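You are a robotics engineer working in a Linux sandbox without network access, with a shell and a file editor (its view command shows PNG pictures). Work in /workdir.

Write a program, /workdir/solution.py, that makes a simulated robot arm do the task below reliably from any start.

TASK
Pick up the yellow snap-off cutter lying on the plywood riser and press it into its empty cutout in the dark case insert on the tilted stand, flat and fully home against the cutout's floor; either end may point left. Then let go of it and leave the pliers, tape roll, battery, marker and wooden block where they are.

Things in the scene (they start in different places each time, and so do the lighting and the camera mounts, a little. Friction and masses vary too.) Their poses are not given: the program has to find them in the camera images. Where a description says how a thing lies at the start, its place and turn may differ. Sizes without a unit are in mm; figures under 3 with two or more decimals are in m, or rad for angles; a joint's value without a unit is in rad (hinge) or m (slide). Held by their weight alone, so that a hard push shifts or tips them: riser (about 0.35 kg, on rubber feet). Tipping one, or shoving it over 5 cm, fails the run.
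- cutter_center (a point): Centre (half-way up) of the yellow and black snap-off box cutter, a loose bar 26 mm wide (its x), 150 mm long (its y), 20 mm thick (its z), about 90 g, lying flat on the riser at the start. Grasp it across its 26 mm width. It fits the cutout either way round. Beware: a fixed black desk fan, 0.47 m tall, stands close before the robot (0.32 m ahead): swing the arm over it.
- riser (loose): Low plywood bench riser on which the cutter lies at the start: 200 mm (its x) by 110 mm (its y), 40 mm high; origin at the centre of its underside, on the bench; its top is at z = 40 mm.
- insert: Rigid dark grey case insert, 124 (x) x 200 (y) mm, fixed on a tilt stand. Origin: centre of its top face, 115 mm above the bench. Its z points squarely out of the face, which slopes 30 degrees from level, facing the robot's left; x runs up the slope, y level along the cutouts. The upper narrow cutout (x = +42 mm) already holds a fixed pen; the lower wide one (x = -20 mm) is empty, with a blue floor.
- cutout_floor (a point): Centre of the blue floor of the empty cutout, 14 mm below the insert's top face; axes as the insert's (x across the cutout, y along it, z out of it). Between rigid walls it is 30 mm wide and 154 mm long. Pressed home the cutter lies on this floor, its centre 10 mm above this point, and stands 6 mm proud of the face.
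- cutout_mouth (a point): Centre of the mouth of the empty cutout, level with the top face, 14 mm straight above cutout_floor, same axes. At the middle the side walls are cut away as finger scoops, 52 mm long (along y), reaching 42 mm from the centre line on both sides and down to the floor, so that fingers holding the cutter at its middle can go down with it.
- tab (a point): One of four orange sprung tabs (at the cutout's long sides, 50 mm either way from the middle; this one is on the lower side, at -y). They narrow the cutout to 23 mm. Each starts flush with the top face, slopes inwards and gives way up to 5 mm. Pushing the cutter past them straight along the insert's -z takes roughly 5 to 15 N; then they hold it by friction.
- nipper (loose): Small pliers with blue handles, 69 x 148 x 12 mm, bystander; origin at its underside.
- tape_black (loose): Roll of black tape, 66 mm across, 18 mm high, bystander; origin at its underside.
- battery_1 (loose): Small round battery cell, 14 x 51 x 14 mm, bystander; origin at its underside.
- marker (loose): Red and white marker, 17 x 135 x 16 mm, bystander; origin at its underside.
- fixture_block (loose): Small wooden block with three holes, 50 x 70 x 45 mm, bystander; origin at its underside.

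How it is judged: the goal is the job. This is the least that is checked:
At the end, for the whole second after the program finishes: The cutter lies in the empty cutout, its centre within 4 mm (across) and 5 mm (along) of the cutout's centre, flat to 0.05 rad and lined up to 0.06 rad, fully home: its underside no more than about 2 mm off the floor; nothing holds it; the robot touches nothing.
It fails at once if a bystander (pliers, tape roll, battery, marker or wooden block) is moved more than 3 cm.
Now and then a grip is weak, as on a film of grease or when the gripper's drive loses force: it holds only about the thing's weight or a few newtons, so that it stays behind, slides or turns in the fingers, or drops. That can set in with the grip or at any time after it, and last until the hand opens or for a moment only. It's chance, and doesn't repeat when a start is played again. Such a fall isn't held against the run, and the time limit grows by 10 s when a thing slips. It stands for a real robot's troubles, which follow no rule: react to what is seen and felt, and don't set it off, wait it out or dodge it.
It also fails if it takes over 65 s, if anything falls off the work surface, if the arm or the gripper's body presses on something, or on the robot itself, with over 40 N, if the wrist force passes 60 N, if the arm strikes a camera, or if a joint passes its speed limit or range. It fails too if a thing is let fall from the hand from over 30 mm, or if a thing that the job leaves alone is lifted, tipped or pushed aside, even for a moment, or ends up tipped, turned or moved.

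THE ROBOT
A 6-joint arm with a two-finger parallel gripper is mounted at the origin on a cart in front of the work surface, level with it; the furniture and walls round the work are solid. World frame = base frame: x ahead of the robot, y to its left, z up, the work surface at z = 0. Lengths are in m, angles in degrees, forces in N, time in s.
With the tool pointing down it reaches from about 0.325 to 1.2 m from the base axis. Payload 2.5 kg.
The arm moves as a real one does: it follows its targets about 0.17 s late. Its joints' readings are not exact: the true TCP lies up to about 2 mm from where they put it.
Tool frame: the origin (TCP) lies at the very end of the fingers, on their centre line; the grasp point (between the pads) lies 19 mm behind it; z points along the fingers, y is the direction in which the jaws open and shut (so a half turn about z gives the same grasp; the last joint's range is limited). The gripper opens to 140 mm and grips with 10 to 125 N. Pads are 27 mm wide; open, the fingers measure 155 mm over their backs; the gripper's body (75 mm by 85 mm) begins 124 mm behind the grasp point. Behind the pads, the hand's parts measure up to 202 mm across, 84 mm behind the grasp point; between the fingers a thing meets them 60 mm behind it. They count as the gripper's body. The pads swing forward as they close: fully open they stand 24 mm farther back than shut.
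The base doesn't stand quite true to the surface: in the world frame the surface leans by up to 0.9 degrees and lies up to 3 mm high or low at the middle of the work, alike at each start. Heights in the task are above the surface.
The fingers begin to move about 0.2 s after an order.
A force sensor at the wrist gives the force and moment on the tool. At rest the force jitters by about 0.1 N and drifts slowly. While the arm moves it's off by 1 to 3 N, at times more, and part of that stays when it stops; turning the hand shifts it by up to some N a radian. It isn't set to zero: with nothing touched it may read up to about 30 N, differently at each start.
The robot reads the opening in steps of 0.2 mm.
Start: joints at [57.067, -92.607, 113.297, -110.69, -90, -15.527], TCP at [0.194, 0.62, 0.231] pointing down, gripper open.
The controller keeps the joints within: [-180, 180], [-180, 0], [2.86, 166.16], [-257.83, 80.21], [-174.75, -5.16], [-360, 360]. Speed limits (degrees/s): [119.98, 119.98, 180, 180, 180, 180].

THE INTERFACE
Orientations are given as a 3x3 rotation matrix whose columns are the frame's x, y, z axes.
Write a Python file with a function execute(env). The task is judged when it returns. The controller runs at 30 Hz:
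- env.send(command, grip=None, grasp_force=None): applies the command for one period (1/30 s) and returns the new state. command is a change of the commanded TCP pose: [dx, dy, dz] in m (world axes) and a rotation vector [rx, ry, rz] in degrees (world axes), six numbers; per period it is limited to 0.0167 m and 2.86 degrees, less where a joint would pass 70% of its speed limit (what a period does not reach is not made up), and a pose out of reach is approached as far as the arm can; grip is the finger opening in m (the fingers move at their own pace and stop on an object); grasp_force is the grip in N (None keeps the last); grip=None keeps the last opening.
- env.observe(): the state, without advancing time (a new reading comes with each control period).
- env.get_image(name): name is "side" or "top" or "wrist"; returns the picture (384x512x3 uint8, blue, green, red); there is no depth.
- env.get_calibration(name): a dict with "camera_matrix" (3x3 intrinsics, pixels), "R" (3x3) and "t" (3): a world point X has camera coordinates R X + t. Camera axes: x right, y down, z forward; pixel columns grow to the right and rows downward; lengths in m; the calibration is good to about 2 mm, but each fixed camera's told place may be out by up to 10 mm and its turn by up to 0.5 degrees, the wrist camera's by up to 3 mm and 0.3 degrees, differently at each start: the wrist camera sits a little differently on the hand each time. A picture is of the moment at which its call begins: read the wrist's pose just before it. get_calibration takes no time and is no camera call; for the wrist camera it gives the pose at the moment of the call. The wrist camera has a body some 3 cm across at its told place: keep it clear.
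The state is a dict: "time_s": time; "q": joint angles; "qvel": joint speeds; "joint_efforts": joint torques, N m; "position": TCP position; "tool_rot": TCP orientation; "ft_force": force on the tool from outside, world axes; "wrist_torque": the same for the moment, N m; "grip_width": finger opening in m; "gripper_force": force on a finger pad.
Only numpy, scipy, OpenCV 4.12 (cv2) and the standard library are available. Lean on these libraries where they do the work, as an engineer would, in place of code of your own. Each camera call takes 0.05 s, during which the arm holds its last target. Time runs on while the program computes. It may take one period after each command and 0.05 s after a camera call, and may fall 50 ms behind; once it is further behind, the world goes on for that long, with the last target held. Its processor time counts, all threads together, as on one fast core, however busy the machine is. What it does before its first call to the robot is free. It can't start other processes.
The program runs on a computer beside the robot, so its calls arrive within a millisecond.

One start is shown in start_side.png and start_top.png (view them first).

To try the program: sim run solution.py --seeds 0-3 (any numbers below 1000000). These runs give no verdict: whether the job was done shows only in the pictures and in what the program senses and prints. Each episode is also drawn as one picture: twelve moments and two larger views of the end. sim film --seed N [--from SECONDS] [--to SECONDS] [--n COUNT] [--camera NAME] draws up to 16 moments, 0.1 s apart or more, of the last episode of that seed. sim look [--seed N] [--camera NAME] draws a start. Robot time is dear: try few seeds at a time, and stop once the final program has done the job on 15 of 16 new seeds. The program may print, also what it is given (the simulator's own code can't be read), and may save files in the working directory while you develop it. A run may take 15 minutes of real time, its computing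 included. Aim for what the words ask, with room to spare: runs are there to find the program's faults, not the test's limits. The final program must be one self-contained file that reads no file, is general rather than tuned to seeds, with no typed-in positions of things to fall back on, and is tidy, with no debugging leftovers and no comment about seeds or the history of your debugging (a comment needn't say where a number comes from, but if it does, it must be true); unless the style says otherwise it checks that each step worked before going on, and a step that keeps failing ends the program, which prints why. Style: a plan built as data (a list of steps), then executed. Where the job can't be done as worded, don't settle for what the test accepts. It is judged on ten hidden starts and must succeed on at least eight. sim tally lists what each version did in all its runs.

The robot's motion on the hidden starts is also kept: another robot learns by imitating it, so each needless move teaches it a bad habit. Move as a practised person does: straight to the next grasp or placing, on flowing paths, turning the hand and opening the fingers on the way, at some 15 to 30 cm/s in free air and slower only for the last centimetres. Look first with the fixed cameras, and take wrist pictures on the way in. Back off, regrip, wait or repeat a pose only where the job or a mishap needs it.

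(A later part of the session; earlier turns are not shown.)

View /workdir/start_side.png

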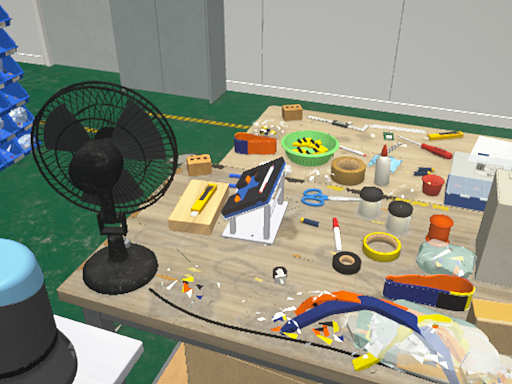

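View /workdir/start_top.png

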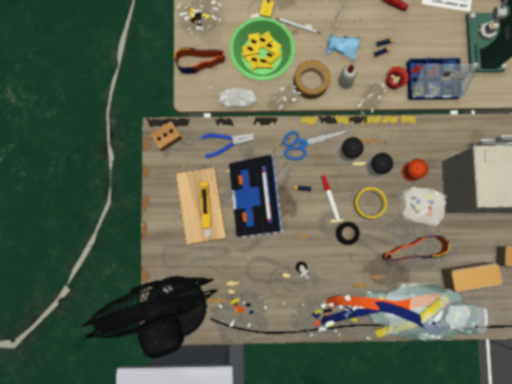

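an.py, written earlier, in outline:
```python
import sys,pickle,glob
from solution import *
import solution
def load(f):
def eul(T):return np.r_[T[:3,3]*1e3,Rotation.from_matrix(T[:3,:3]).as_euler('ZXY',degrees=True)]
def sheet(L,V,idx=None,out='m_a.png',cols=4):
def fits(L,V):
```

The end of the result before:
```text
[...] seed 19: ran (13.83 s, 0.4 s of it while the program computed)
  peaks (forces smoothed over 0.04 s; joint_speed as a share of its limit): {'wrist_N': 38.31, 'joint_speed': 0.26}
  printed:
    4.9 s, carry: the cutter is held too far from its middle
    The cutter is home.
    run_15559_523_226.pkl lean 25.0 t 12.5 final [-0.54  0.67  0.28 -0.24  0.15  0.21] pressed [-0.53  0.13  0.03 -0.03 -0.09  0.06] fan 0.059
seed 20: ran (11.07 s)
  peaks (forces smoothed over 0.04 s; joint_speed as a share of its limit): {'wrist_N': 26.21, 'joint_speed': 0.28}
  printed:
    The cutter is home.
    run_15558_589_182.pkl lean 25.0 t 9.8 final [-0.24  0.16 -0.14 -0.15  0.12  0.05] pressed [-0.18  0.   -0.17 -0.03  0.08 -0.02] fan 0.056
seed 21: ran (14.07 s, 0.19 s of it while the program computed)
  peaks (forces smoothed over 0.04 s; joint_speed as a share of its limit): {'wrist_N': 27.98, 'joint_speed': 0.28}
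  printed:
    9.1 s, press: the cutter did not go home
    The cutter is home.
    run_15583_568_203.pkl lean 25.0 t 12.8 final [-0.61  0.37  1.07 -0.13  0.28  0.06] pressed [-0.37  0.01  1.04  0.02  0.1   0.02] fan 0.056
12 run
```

```bash
cd /workdir; wc -l solution.py; cat > an2.py <<'E'
from an import *
for f in sys.argv[1:]:
    L,V=load(glob.glob(f'd/run_{f}*')[0]);print('=====',f)
    co=[ft[0] for k,m,p,ft,dt in L['fits'] if m=='cutout_edges' and ft[3]>.6][-1]
    for v in V[5:]:
        F=[(ft,dt) for k,m,p,ft,dt in L['fits'] if m=='cutter_edges' and k==v.i]
        if not F:continue
        ft=max((a for a,_ in F),key=lambda a:a[2]*a[3]);T=ft[0]@alike(ft[0]);G=inv(T)@v.hand
        st=[s for _,s in L['steps'] if s['time_s']<=v.t+1e-6][-1];o=frame(-HOME*Z)@inv(co)@T
        print(v.i,f"{v.t:.2f} w{v.opening*1e3:.1f} gf{st['gripper_force']:.0f} n{len(F)} q{ft[3]:.2f}",'hand in cutter',G[:3,3]*1e3,f'{np.degrees(np.arctan2(-G[0,2],-G[2,2])):.1f}','off',untwist(o)*S,f"{sum(dt for k,m,p,ft,dt in L['fits'] if k==v.i)*1e3:.0f}ms")
E
python3 an2.py 15521 15533 15539 15545 15555 15559 15583; sim look --seed 17 --camera top
```

```text
834 solution.py
===== 15521
5 3.58 w56.1 gf0 n1 q0.99 hand in cutter [16.54  5.6  53.4 ] 27.7 off [105.18 197.02  50.83  28.45  -5.85  22.52] 7ms
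6 4.90 w22.9 gf59 n1 q0.98 hand in cutter [-5.5   0.19 -3.3 ] 27.9 off [105.02 188.53  65.4   28.66  -6.26  22.76] 12ms
7 6.38 w43.1 gf1 n9 q0.99 hand in cutter [-6.5  -2.91 -4.25] 28.1 off [105.16 197.7   55.99  28.29  -6.88  23.87] 160ms
8 7.45 w22.9 gf59 n1 q0.98 hand in cutter [-5.5   0.14 -2.15] 27.6 off [104.84 189.26  67.11  28.43  -6.88  23.84] 14ms
9 8.20 w22.9 gf59 n1 q0.99 hand in cutter [-5.19  0.2  -1.91] 27.4 off [ 48.87  73.59 103.68   9.13  -2.99   8.83] 52ms
10 8.38 w22.9 gf59 n1 q0.96 hand in cutter [-5.1   0.12 -1.78] 27.4 off [30.89 45.62 92.62  3.45 -1.89  4.39] 52ms
11 8.57 w22.9 gf59 n1 q0.99 hand in cutter [-5.22  0.08 -1.84] 27.4 off [14.79 21.53 75.57  0.17 -1.14  1.54] 16ms
12 8.72 w22.9 gf59 n1 q0.99 hand in cutter [-5.1   0.1  -1.78] 27.3 off [ 5.98  9.16 59.65 -0.23 -0.29  0.31] 18ms
13 9.37 w22.9 gf59 n1 q0.94 hand in cutter [-5.16  0.13 -1.82] 27.4 off [-0.53 -0.62 18.35  0.1   0.16 -0.21] 15ms
14 11.15 w22.9 gf61 n1 q0.94 hand in cutter [-4.57  0.02 -1.5 ] 27.3 off [-0.52  0.1  -0.15  0.02  0.13  0.02] 8ms
15 11.90 w44.0 gf0 n1 q0.96 hand in cutter [ 3.9  -0.29 14.19] 27.1 off [-0.8   0.56 -0.11  0.14  0.35  0.02] 8ms
===== 15533
5 3.58 w56.1 gf0 n1 q0.82 hand in cutter [19.07  6.9  48.51] 30.2 off [ 88.03 185.14  45.51  29.92   1.28  -4.29] 11ms
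6 4.90 w22.7 gf60 n9 q0.84 hand in cutter [-5.56  0.08 -0.93] 30.3 off [ 88.12 177.57  58.46  29.95   1.07  -4.38] 159ms
7 5.55 w22.7 gf59 n9 q0.83 hand in cutter [-5.    0.06 -0.5 ] 30.1 off [47.61 75.31 99.95 10.61  0.73 -1.58] 190ms
8 5.77 w22.7 gf59 n9 q0.84 hand in cutter [-5.04  0.03 -0.53] 30.1 off [33.13 48.65 93.14  4.39  0.53 -0.69] 142ms
9 5.93 w22.7 gf59 n9 q0.84 hand in cutter [-4.93  0.06 -0.41] 30.0 off [27.33 38.58 87.07  2.61  0.48 -0.48] 146ms
10 6.11 w22.7 gf59 n9 q0.72 hand in cutter [-4.92  0.05 -0.43] 30.0 off [21.46 29.27 78.14  1.49  0.41 -0.33] 155ms
11 6.76 w22.7 gf59 n1 q0.99 hand in cutter [-5.06  0.04 -0.54] 30.0 off [ 0.71  0.82 19.87  0.03  0.14 -0.06] 16ms
12 8.61 w22.7 gf62 n1 q0.97 hand in cutter [-4.88 -0.05 -0.6 ] 29.7 off [ 0.11  0.02 -0.1  -0.02  0.25  0.03] 8ms
13 9.36 w44.0 gf0 n1 q0.99 hand in cutter [ 4.21 -0.45 14.84] 29.7 off [-0.1   0.49 -0.23 -0.08  0.29  0.05] 8ms
===== 15539
5 3.42 w56.1 gf0 n1 q0.98 hand in cutter [17.43  9.33 50.56] 24.6 off [  1.24 223.53  62.23  27.46  -8.21  31.67] 11ms
6 4.73 w22.9 gf59 n1 q0.98 hand in cutter [-5.97  0.01 -3.45] 25.1 off [  1.54 215.8   76.76  27.65  -8.21  31.46] 12ms
7 6.28 w43.1 gf0 n17 q0.97 hand in cutter [-6.69 -0.42 -4.53] 25.4 off [  1.83 222.29  65.79  28.61  -8.29  31.39] 264ms
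8 7.43 w22.9 gf59 n1 q0.98 hand in cutter [-5.72  0.04 -2.63] 24.9 off [  1.16 215.08  77.47  28.6   -8.12  31.35] 12ms
9 8.32 w22.9 gf59 n1 q0.98 hand in cutter [-5.8   0.06 -2.72] 24.9 off [  2.36  80.69 107.63   7.39  -3.3    9.83] 52ms
10 8.50 w22.9 gf59 n1 q0.97 hand in cutter [-5.76  0.07 -2.63] 24.9 off [ 2.93 53.02 95.86  2.37 -2.2   4.79] 51ms
11 8.68 w22.9 gf59 n1 q0.94 hand in cutter [-5.89  0.1  -2.76] 24.9 off [ 3.77 26.91 77.94 -0.97 -1.52  1.41] 48ms
12 8.83 w22.9 gf59 n1 q0.95 hand in cutter [-5.89  0.13 -2.81] 24.9 off [ 3.8  12.29 61.2  -1.81 -1.18  0.47] 12ms
13 9.48 w22.9 gf59 n1 q0.92 hand in cutter [-5.95  0.13 -2.87] 24.9 off [-0.63 -0.53 17.67 -0.47  0.07 -0.07] 15ms
14 11.13 w22.9 gf61 n1 q0.96 hand in cutter [-5.67  0.02 -2.71] 25.1 off [-0.52  0.17  0.66 -0.01 -0.18  0.01] 4ms
15 11.88 w44.0 gf0 n1 q0.94 hand in cutter [ 1.97 -0.89 12.86] 25.0 off [-0.61  0.94  1.08 -0.23 -0.02  0.24] 8ms
===== 15545
5 3.68 w56.1 gf0 n1 q0.94 hand in cutter [15.72  4.79 52.72] 24.8 off [ 89.7  190.55  49.78  29.9   -0.96   3.75] 8ms
6 5.00 w22.7 gf59 n1 q0.97 hand in cutter [-4.98  0.17 -1.26] 25.1 off [ 89.12 183.24  62.05  29.91  -0.97   3.73] 16ms
7 5.68 w22.7 gf60 n1 q0.93 hand in cutter [-5.01  0.13 -1.3 ] 25.0 off [ 42.86  74.32 102.39  10.02  -0.41   1.23] 52ms
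8 5.87 w22.7 gf60 n1 q0.85 hand in cutter [-4.91  0.07 -1.21] 25.0 off [25.8  44.78 91.36  3.73 -0.24  0.47] 16ms
9 6.02 w22.7 gf60 n9 q0.86 hand in cutter [-4.27  0.07 -0.48] 24.8 off [13.33 24.57 76.24  0.97  0.13  0.12] 140ms
10 6.20 w22.7 gf60 n1 q0.94 hand in cutter [-4.68  0.12 -0.91] 24.8 off [ 5.02 10.31 60.54  0.03  0.18 -0.05] 14ms
11 6.82 w22.7 gf60 n1 q0.96 hand in cutter [-4.86  0.12 -1.13] 24.9 off [ 0.02  0.1  20.11  0.05  0.14 -0.03] 16ms
12 9.23 w25.4 gf11 n9 q1.00 hand in cutter [-3.84  0.11 -5.63] 24.5 off [-1.12 -0.07  1.69  0.03  0.59 -0.06] 135ms
13 9.67 w39.6 gf0 n9 q0.98 hand in cutter [-2.51 -0.12 -4.41] 24.1 off [-2.41  0.2   0.42 -0.56  1.02 -0.02] 177ms
14 10.38 w22.9 gf60 n1 q0.99 hand in cutter [-4.55  0.1  -3.32] 24.4 off [-1.65  0.07  0.96  0.01  0.74 -0.05] 19ms
15 11.20 w22.9 gf74 n1 q0.99 hand in cutter [-4.92  0.02 -3.78] 24.4 off [ 0.01  0.06 -0.83  0.01  0.05  0.  ] 8ms
16 11.95 w44.0 gf0 n1 q0.99 hand in cutter [ 2.55 -0.25 11.99] 24.5 off [ 0.    0.41 -0.45 -0.08 -0.07  0.03] 8ms
===== 15555
5 3.62 w56.1 gf0 n1 q0.98 hand in cutter [19.48  6.11 52.05] 25.6 off [ 21.47 155.8   28.15  29.08  -7.92  30.95] 8ms
6 4.97 w22.9 gf59 n1 q0.97 hand in cutter [-5.62  0.11 -2.86] 25.2 off [ 21.67 146.16  45.15  29.1   -7.98  30.68] 15ms
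7 5.62 w22.9 gf59 n1 q0.95 hand in cutter [-5.81  0.08 -3.09] 25.2 off [13.96 76.36 93.67 13.71 -4.01 15.06] 48ms
8 5.87 w22.9 gf59 n1 q0.99 hand in cutter [-5.75  0.11 -3.09] 25.1 off [ 8.3  44.2  90.01  5.8  -2.07  7.04] 16ms
9 6.05 w22.9 gf59 n1 q0.97 hand in cutter [-5.94  0.09 -3.23] 25.2 off [ 4.67 21.91 78.15  1.32 -1.14  2.4 ] 8ms
10 6.23 w22.9 gf59 n1 q0.98 hand in cutter [-5.95  0.1  -3.26] 25.2 off [ 1.76  7.25 58.57 -0.55 -0.7   0.35] 8ms
11 9.28 w43.1 gf0 n17 q0.97 hand in cutter [-5.88  0.22 -3.39] 25.2 off [ 21.48 154.7   29.82  29.11  -8.09  30.85] 311ms
12 10.45 w22.9 gf59 n1 q0.97 hand in cutter [-5.5   0.1  -2.25] 25.0 off [ 21.01 145.76  44.99  29.03  -8.    30.61] 19ms
13 11.10 w22.9 gf59 n1 q0.96 hand in cutter [-5.53  0.09 -2.32] 24.9 off [13.36 74.8  91.6  13.76 -3.87 14.87] 16ms
14 11.35 w22.9 gf59 n1 q0.99 hand in cutter [-5.4   0.11 -2.23] 24.8 off [ 7.79 42.78 87.05  5.93 -1.8   6.82] 16ms
15 11.53 w22.9 gf59 n1 q0.97 hand in cutter [-5.75  0.11 -2.49] 24.9 off [ 4.09 20.94 74.74  1.53 -0.78  2.21] 16ms
16 11.68 w22.9 gf59 n1 q0.99 hand in cutter [-5.64  0.09 -2.45] 24.9 off [ 1.47  8.46 59.51 -0.11 -0.33  0.38] 16ms
17 12.30 w22.9 gf59 n1 q0.96 hand in cutter [-5.69  0.07 -2.52] 25.0 off [-0.42 -0.03 19.23 -0.24  0.13 -0.09] 16ms
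18 14.18 w22.9 gf61 n1 q0.97 hand in cutter [-5.46  0.04 -2.48] 24.7 off [-0.37  0.05 -0.08  0.02  0.24  0.03] 8ms
19 14.93 w44.0 gf0 n1 q0.98 hand in cutter [ 2.17 -0.43 13.41] 24.6 off [-0.54  0.56  0.08  0.01  0.36  0.03] 8ms
===== 15559
5 3.58 w56.1 gf0 n3 q0.98 hand in cutter [17.18  7.08 50.6 ] 25.2 off [ 19.01 204.8   51.    27.64  -5.36  22.59] 44ms
6 4.90 w23.1 gf59 n1 q0.98 hand in cutter [-5.01  0.08 -3.66] 25.5 off [ 18.65 196.47  65.48  27.87  -5.67  22.2 ] 11ms
7 6.32 w43.1 gf0 n17 q0.98 hand in cutter [-5.5   0.97 -4.29] 25.9 off [ 20.12 201.85  54.83  29.08  -6.03  22.5 ] 286ms
8 7.49 w22.9 gf59 n1 q0.99 hand in cutter [-5.39  0.11 -2.96] 24.9 off [ 19.48 195.2   67.26  29.09  -5.86  22.23] 18ms
9 8.21 w22.9 gf59 n1 q0.97 hand in cutter [-5.44  0.11 -2.98] 24.9 off [ 13.35  83.24 106.76   9.82  -2.71   8.89] 48ms
10 8.39 w22.9 gf59 n1 q0.90 hand in cutter [-5.38  0.11 -2.92] 24.9 off [11.32 52.98 96.14  3.66 -1.76  4.64] 52ms
11 8.54 w22.9 gf59 n9 q0.79 hand in cutter [-4.65  0.09 -2.08] 24.6 off [ 9.05 30.23 80.9  -0.   -0.87  2.01] 187ms
12 8.77 w22.9 gf59 n1 q0.90 hand in cutter [-5.2   0.11 -2.69] 24.8 off [ 8.14 12.76 63.65 -1.65 -0.74  0.82] 16ms
13 9.45 w22.9 gf59 n1 q0.91 hand in cutter [-5.37  0.17 -2.87] 24.9 off [-0.4  -0.57 17.91 -0.18  0.35 -0.22] 16ms
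14 11.27 w22.9 gf61 n1 q0.99 hand in cutter [-5.05  0.07 -2.73] 24.9 off [-0.53  0.13  0.03 -0.03 -0.09  0.06] 8ms
15 12.02 w44.0 gf0 n1 q0.99 hand in cutter [ 2.43 -0.54 13.02] 24.7 off [-0.54  0.67  0.28 -0.24  0.15  0.21] 8ms
===== 15583
5 3.75 w56.1 gf0 n1 q0.98 hand in cutter [14.32  6.62 53.36] 24.0 off [-60.9  140.37  20.45  30.     1.43  -4.87] 11ms
6 5.07 w25.0 gf19 n1 q0.98 hand in cutter [-4.84  0.03 -1.6 ] 24.9 off [-61.18 133.16  33.2   29.91   1.53  -4.77] 66ms
7 5.55 w25.0 gf19 n1 q0.98 hand in cutter [-4.95  0.01 -1.73] 24.9 off [-42.26  73.2   85.41  16.28   0.71  -2.6 ] 20ms
8 5.73 w25.0 gf19 n1 q0.99 hand in cutter [-4.94  0.02 -1.71] 24.9 off [-27.89  46.37  87.63   8.42   0.13  -1.41] 16ms
9 5.92 w25.0 gf19 n1 q0.97 hand in cutter [-5.24  0.03 -1.96] 25.0 off [-12.06  21.1   76.05   2.43  -0.25  -0.48] 16ms
10 6.07 w25.0 gf19 n1 q0.97 hand in cutter [-5.08  0.02 -1.85] 24.9 off [-4.35  8.79 60.31  0.45 -0.21 -0.14] 20ms
11 6.68 w25.0 gf19 n1 q0.95 hand in cutter [-5.05  0.02 -1.82] 24.9 off [-0.07  0.19 20.11  0.06  0.14 -0.02] 8ms
12 9.13 w25.6 gf20 n9 q0.97 hand in cutter [ -4.46   0.   -13.15] 24.4 off [-0.35 -0.03  8.92  0.    0.53 -0.03] 116ms
13 9.55 w39.6 gf0 n9 q0.95 hand in cutter [ -4.85   0.1  -13.8 ] 24.6 off [ 0.16 -0.03  9.64 -0.46  0.38  0.02] 140ms
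14 10.39 w22.9 gf60 n1 q0.96 hand in cutter [-5.05 -0.02 -5.41] 24.9 off [ 0.2   0.03  9.47 -0.08  0.21  0.04] 19ms
15 11.51 w23.1 gf74 n1 q0.95 hand in cutter [-4.75 -0.01 -5.18] 24.7 off [-0.37  0.01  1.04  0.02  0.1   0.02] 8ms
16 12.26 w44.0 gf0 n1 q0.95 hand in cutter [ 2.94 -0.39 10.79] 24.6 off [-0.61  0.37  1.07 -0.13  0.28  0.06] 8ms
picture: /workdir/pics/look_1.png
```

```bash
cd /workdir; cat > t6.py <<'E'
from an import *
for f in sys.argv[1:]:
    L,V=load(glob.glob(f'd/run_{f}*')[0]);print('==',f,untwist(inv(V[1].hand)@L['fits'][0][3][0])[:3]*1e3)
    ts=np.array([s['time_s'] for _,s in L['steps']]);Hs=[frame(s['position'],s['tool_rot']) for _,s in L['steps']]
    for v in V[2:9]:
        F=[ft for k,m,p,ft,dt in L['fits'] if m=='cutter_edges' and k==v.i and ft[3]>.75]
        if not F:continue
        ft=max(F,key=lambda a:a[2]*a[3]);v.hidden[:]=0;v.hide_fingers(v.opening)
        e=Estimate.guess(ft[0],spread([3,3,3],[.3,.3,1])).fitted(v,cutter_edges)
        i=np.searchsorted(ts,v.t-1e-6);vel=(Hs[i][:3,3]-Hs[i-1][:3,3])/(ts[i]-ts[i-1])
        H=v.hand
        if v.opening<.03:
            g=[h for h,(_,s) in zip(Hs,L['steps']) if s['time_s']<v.t and s['grip_width']>.03][-1];print('  held->',eul(g@inv(H)@e.pose),'hand at grip',g[:3,3]*1e3)
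        else:print('  free  ',eul(e.pose),'ekf z',round(ft[0][2,3]*1e3,1),'vel',vel*1e3)
E
python3 t6.py 15521 15539 15559 15555 15533 15545 15513 15105; python3 an.py 15559 3.7 6.5 2 | tail -42
```

View /workdir/pics/look_1.png

```text
== 15521 [-1.34  0.74  0.74]
  free   [602.1  -34.73  45.78   7.24  -0.4    1.45] ekf z 46.3 vel [  73.35 -181.81 -146.22]
  free   [601.36 -33.84  46.18   7.36   0.24   1.09] ekf z 46.6 vel [  22.42 -124.21 -185.24]
  free   [602.31 -32.73  49.23   7.43   0.29   0.28] ekf z 48.2 vel [ -26.53  -57.38 -167.23]
  held-> [602.81 -32.64  51.69   7.77   0.44  -0.01] hand at grip [596.87 -33.23  47.91]
  free   [602.48 -29.89  52.41   8.97  -0.03  -0.05] ekf z 52.4 vel [ 0.01  1.36 -4.35]
  held-> [602.42 -31.37  52.02   8.87   0.16  -0.09] hand at grip [596.97 -32.08  49.85]
== 15539 [ 0.79 -3.21 -1.98]
  free   [589.86  20.08  47.71  16.57   0.28   0.73] ekf z 48.0 vel [  11.31 -119.04 -179.95]
  free   [589.97  20.78  49.57  16.62   0.6    0.5 ] ekf z 49.3 vel [ -41.67  -73.25 -167.  ]
  held-> [591.13  21.3   52.07  16.41   0.73   0.24] hand at grip [585.06  19.57  48.25]
  free   [590.64  21.11  53.02  16.34   1.53   0.05] ekf z 53.0 vel [-1.51  2.89 -3.84]
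  held-> [590.38  20.77  52.43  16.28   1.45   0.21] hand at grip [584.88  19.27  49.86]
== 15559 [ 0.38 -2.   -0.16]
  free   [595.31 -38.11  43.94   7.51  -0.26   1.7 ] ekf z 44.6 vel [  71.13 -158.19 -122.76]
  free   [594.25 -37.68  44.21   7.78  -0.3    1.62] ekf z 44.9 vel [  13.68 -149.98 -190.57]
  free   [595.05 -36.24  47.73   7.75  -0.     0.43] ekf z 46.9 vel [ -47.3   -72.84 -172.51]
  held-> [595.73 -35.94  50.93   7.38   0.1    0.08] hand at grip [590.38 -36.56  46.81]
  free   [595.5  -37.38  51.77   7.77   1.16  -0.16] ekf z 51.7 vel [-2.61  3.07 -7.  ]
  held-> [595.27 -36.92  51.47   7.46   1.07  -0.02] hand at grip [589.89 -37.46  48.49]
== 15555 [-1.05  0.04 -2.12]
  free   [588.31 -58.06  47.55  16.92   0.47   0.96] ekf z 48.1 vel [ 119.06 -221.8  -110.56]
  free   [587.62 -57.84  47.58  17.09   0.79   0.98] ekf z 48.1 vel [  59.29 -194.13 -144.35]
  free   [587.65 -57.09  48.62  17.22   1.16   0.29] ekf z 48.6 vel [  -6.72 -142.79 -180.46]
  free   [587.85 -56.59  49.63  17.26   1.    -0.09] ekf z 49.3 vel [ -43.64  -68.69 -158.23]
  held-> [588.51 -56.55  51.3   17.11   1.08  -0.2 ] hand at grip [582.84 -58.13  48.11]
  held-> [588.56 -56.54  51.37  17.24   0.99  -0.12] hand at grip [582.84 -58.13  48.11]
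  held-> [588.33 -56.61  51.14  17.16   0.92  -0.02] hand at grip [582.84 -58.13  48.11]
== 15533 [-0.34  0.19 -0.58]
  free   [603.7  -24.44  50.46  -0.84   0.88   0.34] ekf z 50.4 vel [  76.38 -163.5  -116.5 ]
  free   [604.16 -24.37  51.7   -0.83   1.39   0.08] ekf z 51.3 vel [  13.74 -148.84 -185.51]
  free   [604.82 -24.64  52.77  -0.82   1.45  -0.05] ekf z 52.0 vel [ -52.34  -48.37 -155.51]
  held-> [604.92 -24.79  53.    -0.87   1.43  -0.21] hand at grip [599.2  -24.6   51.89]
  held-> [604.33 -24.76  52.5   -0.77   1.3    0.  ] hand at grip [599.2  -24.6   51.89]
  held-> [604.28 -24.71  52.45  -0.79   1.43   0.02] hand at grip [599.2  -24.6   51.89]
== 15545 [-0.99 -0.8  -1.55]
  free   [615.12 -40.94  51.48  -4.28   0.67  -0.12] ekf z 51.4 vel [ 127.57 -220.06 -106.59]
  free   [614.81 -41.07  51.33  -4.33   1.11   0.05] ekf z 51.4 vel [  91.06 -158.53 -145.91]
  free   [614.63 -41.19  51.66  -4.3    1.17   0.15] ekf z 51.6 vel [  16.83  -88.69 -181.05]
  free   [614.53 -41.32  51.75  -4.32   1.13   0.28] ekf z 51.7 vel [ -34.46  -30.96 -160.1 ]
  held-> [614.63 -41.49  51.95  -4.35   1.12   0.13] hand at grip [609.6  -40.92  50.62]
  held-> [614.61 -41.44  51.93  -4.43   0.96   0.21] hand at grip [609.6  -40.92  50.62]
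  held-> [614.34 -41.37  51.62  -4.31   1.13   0.29] hand at grip [609.6  -40.92  50.62]
== 15513 [-0.75 -2.32  1.19]
  free   [547.98 -84.46  49.5  -12.8    0.45   0.17] ekf z 49.6 vel [ 109.5  -232.13 -101.11]
  free   [547.69 -84.57  49.68 -12.84   0.93   0.36] ekf z 49.6 vel [  81.3  -194.4  -139.72]
  free   [547.29 -84.65  49.9  -12.83   1.32   0.37] ekf z 49.9 vel [  14.41 -122.15 -186.51]
  free   [547.2  -84.96  50.37 -12.82   1.18   0.44] ekf z 50.2 vel [ -45.73  -29.89 -164.74]
  held-> [547.19 -84.88  50.64 -12.85   1.25   0.36] hand at grip [542.28 -83.77  49.12]
  held-> [547.07 -84.76  50.55 -12.77   1.36   0.54] hand at grip [542.28 -83.77  49.12]
  held-> [546.89 -84.79  50.31 -12.76   1.09   0.57] hand at grip [542.28 -83.77  49.12]
== 15105 [-1.22  0.16  0.2 ]
  free   [534.97   7.49  50.33  -1.63   0.52   0.56] ekf z 50.4 vel [ 136.03 -228.12  -87.49]
  free   [534.23   7.56  49.79  -1.51   0.94   0.51] ekf z 50.7 vel [  68.72 -227.17 -152.76]
  free   [533.92   8.1   50.35  -1.44   1.04   0.32] ekf z 51.2 vel [ -14.33 -128.28 -193.72]
  free   [534.15   8.36  51.42  -1.43   0.91   0.16] ekf z 51.8 vel [ -56.66  -37.26 -162.64]
  held-> [534.04   8.2   51.9   -1.51   0.94   0.24] hand at grip [528.8    8.5   50.69]
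  held-> [534.03   8.23  51.87  -1.58   0.9    0.45] hand at grip [528.8    8.5   50.69]
  held-> [533.88   8.22  51.73  -1.55   0.87   0.51] hand at grip [528.8    8.5   50.69]
13 9.45 cutout 61 0.73 [ 523.26 -226.82  103.07  -15.04  -28.39    0.47] d [ 0.46  0.64  1.82  0.11 -0.45  0.24] sd [0.17 0.12 0.27 0.21 0.16 0.09] 9ms
14 11.27 cutter 97 0.99 [ 522.25 -228.39   99.52  -14.98  -28.43    0.41] d [-0.32  0.11 -0.14 -0.05 -0.08  0.04] sd [0.3  0.06 0.35 0.27 0.14 0.06] 8ms
15 12.02 cutter 127 0.99 [ 522.4  -227.81   99.49  -14.79  -28.63    0.74] d [-0.    0.54  0.26 -0.2   0.24  0.16] sd [0.33 0.05 0.39 0.27 0.14 0.06] 8ms
3.73 [ 20.78 199.29  58.75] [ 27.36 195.24  76.21] [0. 0. 0.] [0. 0. 0.] 56.1 0
3.80 [ 18.74 200.65  54.39] [ 24.75 196.85  68.64] [ 0.14  1.8  -0.27] [0.   0.03 0.  ] 56.1 0
3.87 [ 17.09 201.79  50.82] [ 22.15 198.49  62.36] [-0.17  1.27 -1.1 ] [0.   0.07 0.02] 56.1 0
3.93 [ 15.83 202.68  48.06] [ 19.9  199.9   57.25] [-0.52  0.6  -1.03] [0.01 0.06 0.02] 56.1 0
4.00 [ 15.09 203.2   46.43] [ 18.08 201.12  53.18] [-0.87  0.76 -0.34] [0.01 0.08 0.02] 56.1 0
4.07 [ 14.47 203.65  45.05] [ 16.67 202.07  50.1 ] [-0.14  0.74 -0.77] [0.01 0.08 0.01] 56.1 0
4.13 [ 14.41 203.69  44.94] [ 15.65 202.79  47.83] [-0.2   0.57 -0.75] [0.02 0.07 0.02] 56.1 0
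4.20 [ 14.41 203.69  44.94] [ 14.94 203.23  46.3 ] [-0.37  0.93 -0.07] [0.02 0.07 0.02] 56.1 0
4.27 [ 14.41 203.69  44.94] [ 14.8  203.46  45.67] [ 0.82 -1.07  5.72] [0.3  0.65 0.13] 56.1 3
4.33 [ 14.41 203.69  44.94] [ 14.81 203.69  45.71] [-4.18  0.27 22.15] [2.36 4.21 0.64] 50.2 10
4.40 [ 14.41 203.69  44.94] [ 15.08 203.71  46.28] [-6.28 -2.98 36.48] [2.8  6.75 1.26] 34.1 17
4.47 [ 14.41 203.69  44.94] [ 15.53 203.39  46.7 ] [-5.71 -8.45 36.09] [1.24 6.65 1.82] 23.1 77
4.53 [ 14.41 203.69  44.94] [ 15.48 203.39  46.66] [-5.13 -8.14 36.31] [1.32 6.57 1.77] 23.1 77
4.60 [ 14.4  202.82  46.54] [ 15.52 203.36  46.71] [-4.91 -7.51 35.32] [1.41 6.33 1.64] 23.1 77
4.67 [ 14.37 200.93  50.01] [ 15.37 203.2   46.95] [-1.89 -2.78 23.78] [1.66 3.9  0.71] 23.1 69
4.73 [ 14.32 197.88  55.45] [ 15.11 202.58  47.83] [1.45 1.05 1.66] [ 0.41 -0.06 -0.19] 23.1 59
4.80 [ 14.23 193.52  62.69] [ 14.33 200.97  50.  ] [-0.11  1.59 -1.58] [ 0.08 -0.04 -0.05] 23.1 59
4.87 [ 14.08 187.45  71.44] [ 14.06 198.37  54.46] [-0.86  1.39 -1.86] [ 0.09 -0.06 -0.06] 23.1 59
4.98 [ 13.99 191.37  64.92] [ 14.1  190.7   66.11] [ 0.32 -0.14 -0.79] [0.02 0.05 0.02] 23.1 59
5.05 [ 14.02 192.35  63.48] [ 14.87 188.45  69.58] [ 0.91 -0.57  1.59] [-0.02  0.05  0.03] 23.1 59
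5.12 [ 14.1  194.54  60.21] [ 14.52 189.71  67.64] [-0.43  0.58 -0.26] [ 0.06  0.02 -0.02] 23.1 59
5.18 [ 14.18 196.76  56.9 ] [ 14.17 191.65  64.69] [-0.25  0.6  -0.98] [ 0.07  0.02 -0.02] 23.1 59
5.25 [ 14.24 198.41  54.42] [ 14.18 193.67  61.55] [ 0.25  0.77 -0.24] [ 0.07 -0.02 -0.03] 23.1 59
5.32 [ 14.28 199.5   52.78] [ 14.12 195.66  58.46] [ 0.07  0.44 -0.01] [ 0.07 -0.02 -0.03] 23.1 59
5.38 [ 14.3  199.96  52.04] [ 14.09 197.4   55.89] [ 0.61  0.64 -0.9 ] [ 0.08 -0.02 -0.04] 23.1 59
5.45 [ 14.3  200.26  51.49] [ 14.09 198.67  54.03] [-0.13  1.08 -0.77] [ 0.08 -0.02 -0.02] 23.1 59
5.52 [ 14.31 200.69  50.69] [ 14.14 199.47  52.81] [ 0.18  1.   -0.82] [ 0.07 -0.03 -0.03] 23.1 59
5.58 [ 14.32 201.16  49.83] [ 14.17 200.    51.87] [-0.15  1.06 -0.69] [ 0.06 -0.01 -0.03] 23.1 59
5.65 [ 14.32 201.63  48.96] [ 14.26 200.48  51.04] [-0.22  0.7  -0.81] [ 0.05 -0.01 -0.02] 23.1 59
5.72 [ 14.33 202.1   48.08] [ 14.24 200.97  50.16] [ 0.39  1.04 -0.78] [ 0.06  0.   -0.02] 23.1 59
5.78 [ 14.34 202.58  47.2 ] [ 14.26 201.45  49.31] [-0.13  0.79 -0.84] [ 0.06 -0.01 -0.03] 23.1 59
5.85 [ 14.34 203.05  46.33] [ 14.26 201.92  48.43] [-0.43  0.78 -0.24] [ 0.06 -0.02 -0.03] 23.1 59
5.92 [ 14.35 203.47  45.55] [ 14.27 202.4   47.56] [-0.94 -1.04  3.52] [-0.06  0.69  0.29] 23.1 61
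5.98 [ 14.36 203.75  45.04] [ 14.43 202.69  47.01] [-4.2  -6.8  15.72] [-0.42  3.45  1.45] 23.1 68
6.05 [ 14.4  203.11  46.22] [ 14.55 202.85  46.69] [ -7.12 -10.91  24.29] [-0.75  5.63  2.33] 23.1 73
6.12 [ 14.4  203.11  46.22] [ 14.55 202.8   46.77] [-6.95 -9.61 21.12] [-0.72  5.19  2.18] 23.1 71
6.18 [ 14.4  203.11  46.22] [ 14.57 202.78  46.87] [-6.5  -8.65 19.11] [-0.66  4.74  1.98] 23.1 70
6.25 [ 14.4  203.11  46.22] [ 14.52 202.75  46.77] [ 1.2  -9.98  4.82] [-2.56  0.46  1.27] 28.9 5
6.32 [ 14.4  203.11  46.22] [ 14.69 202.87  46.48] [ 0.02  0.43 -0.17] [0.03 0.07 0.  ] 43.1 0
```

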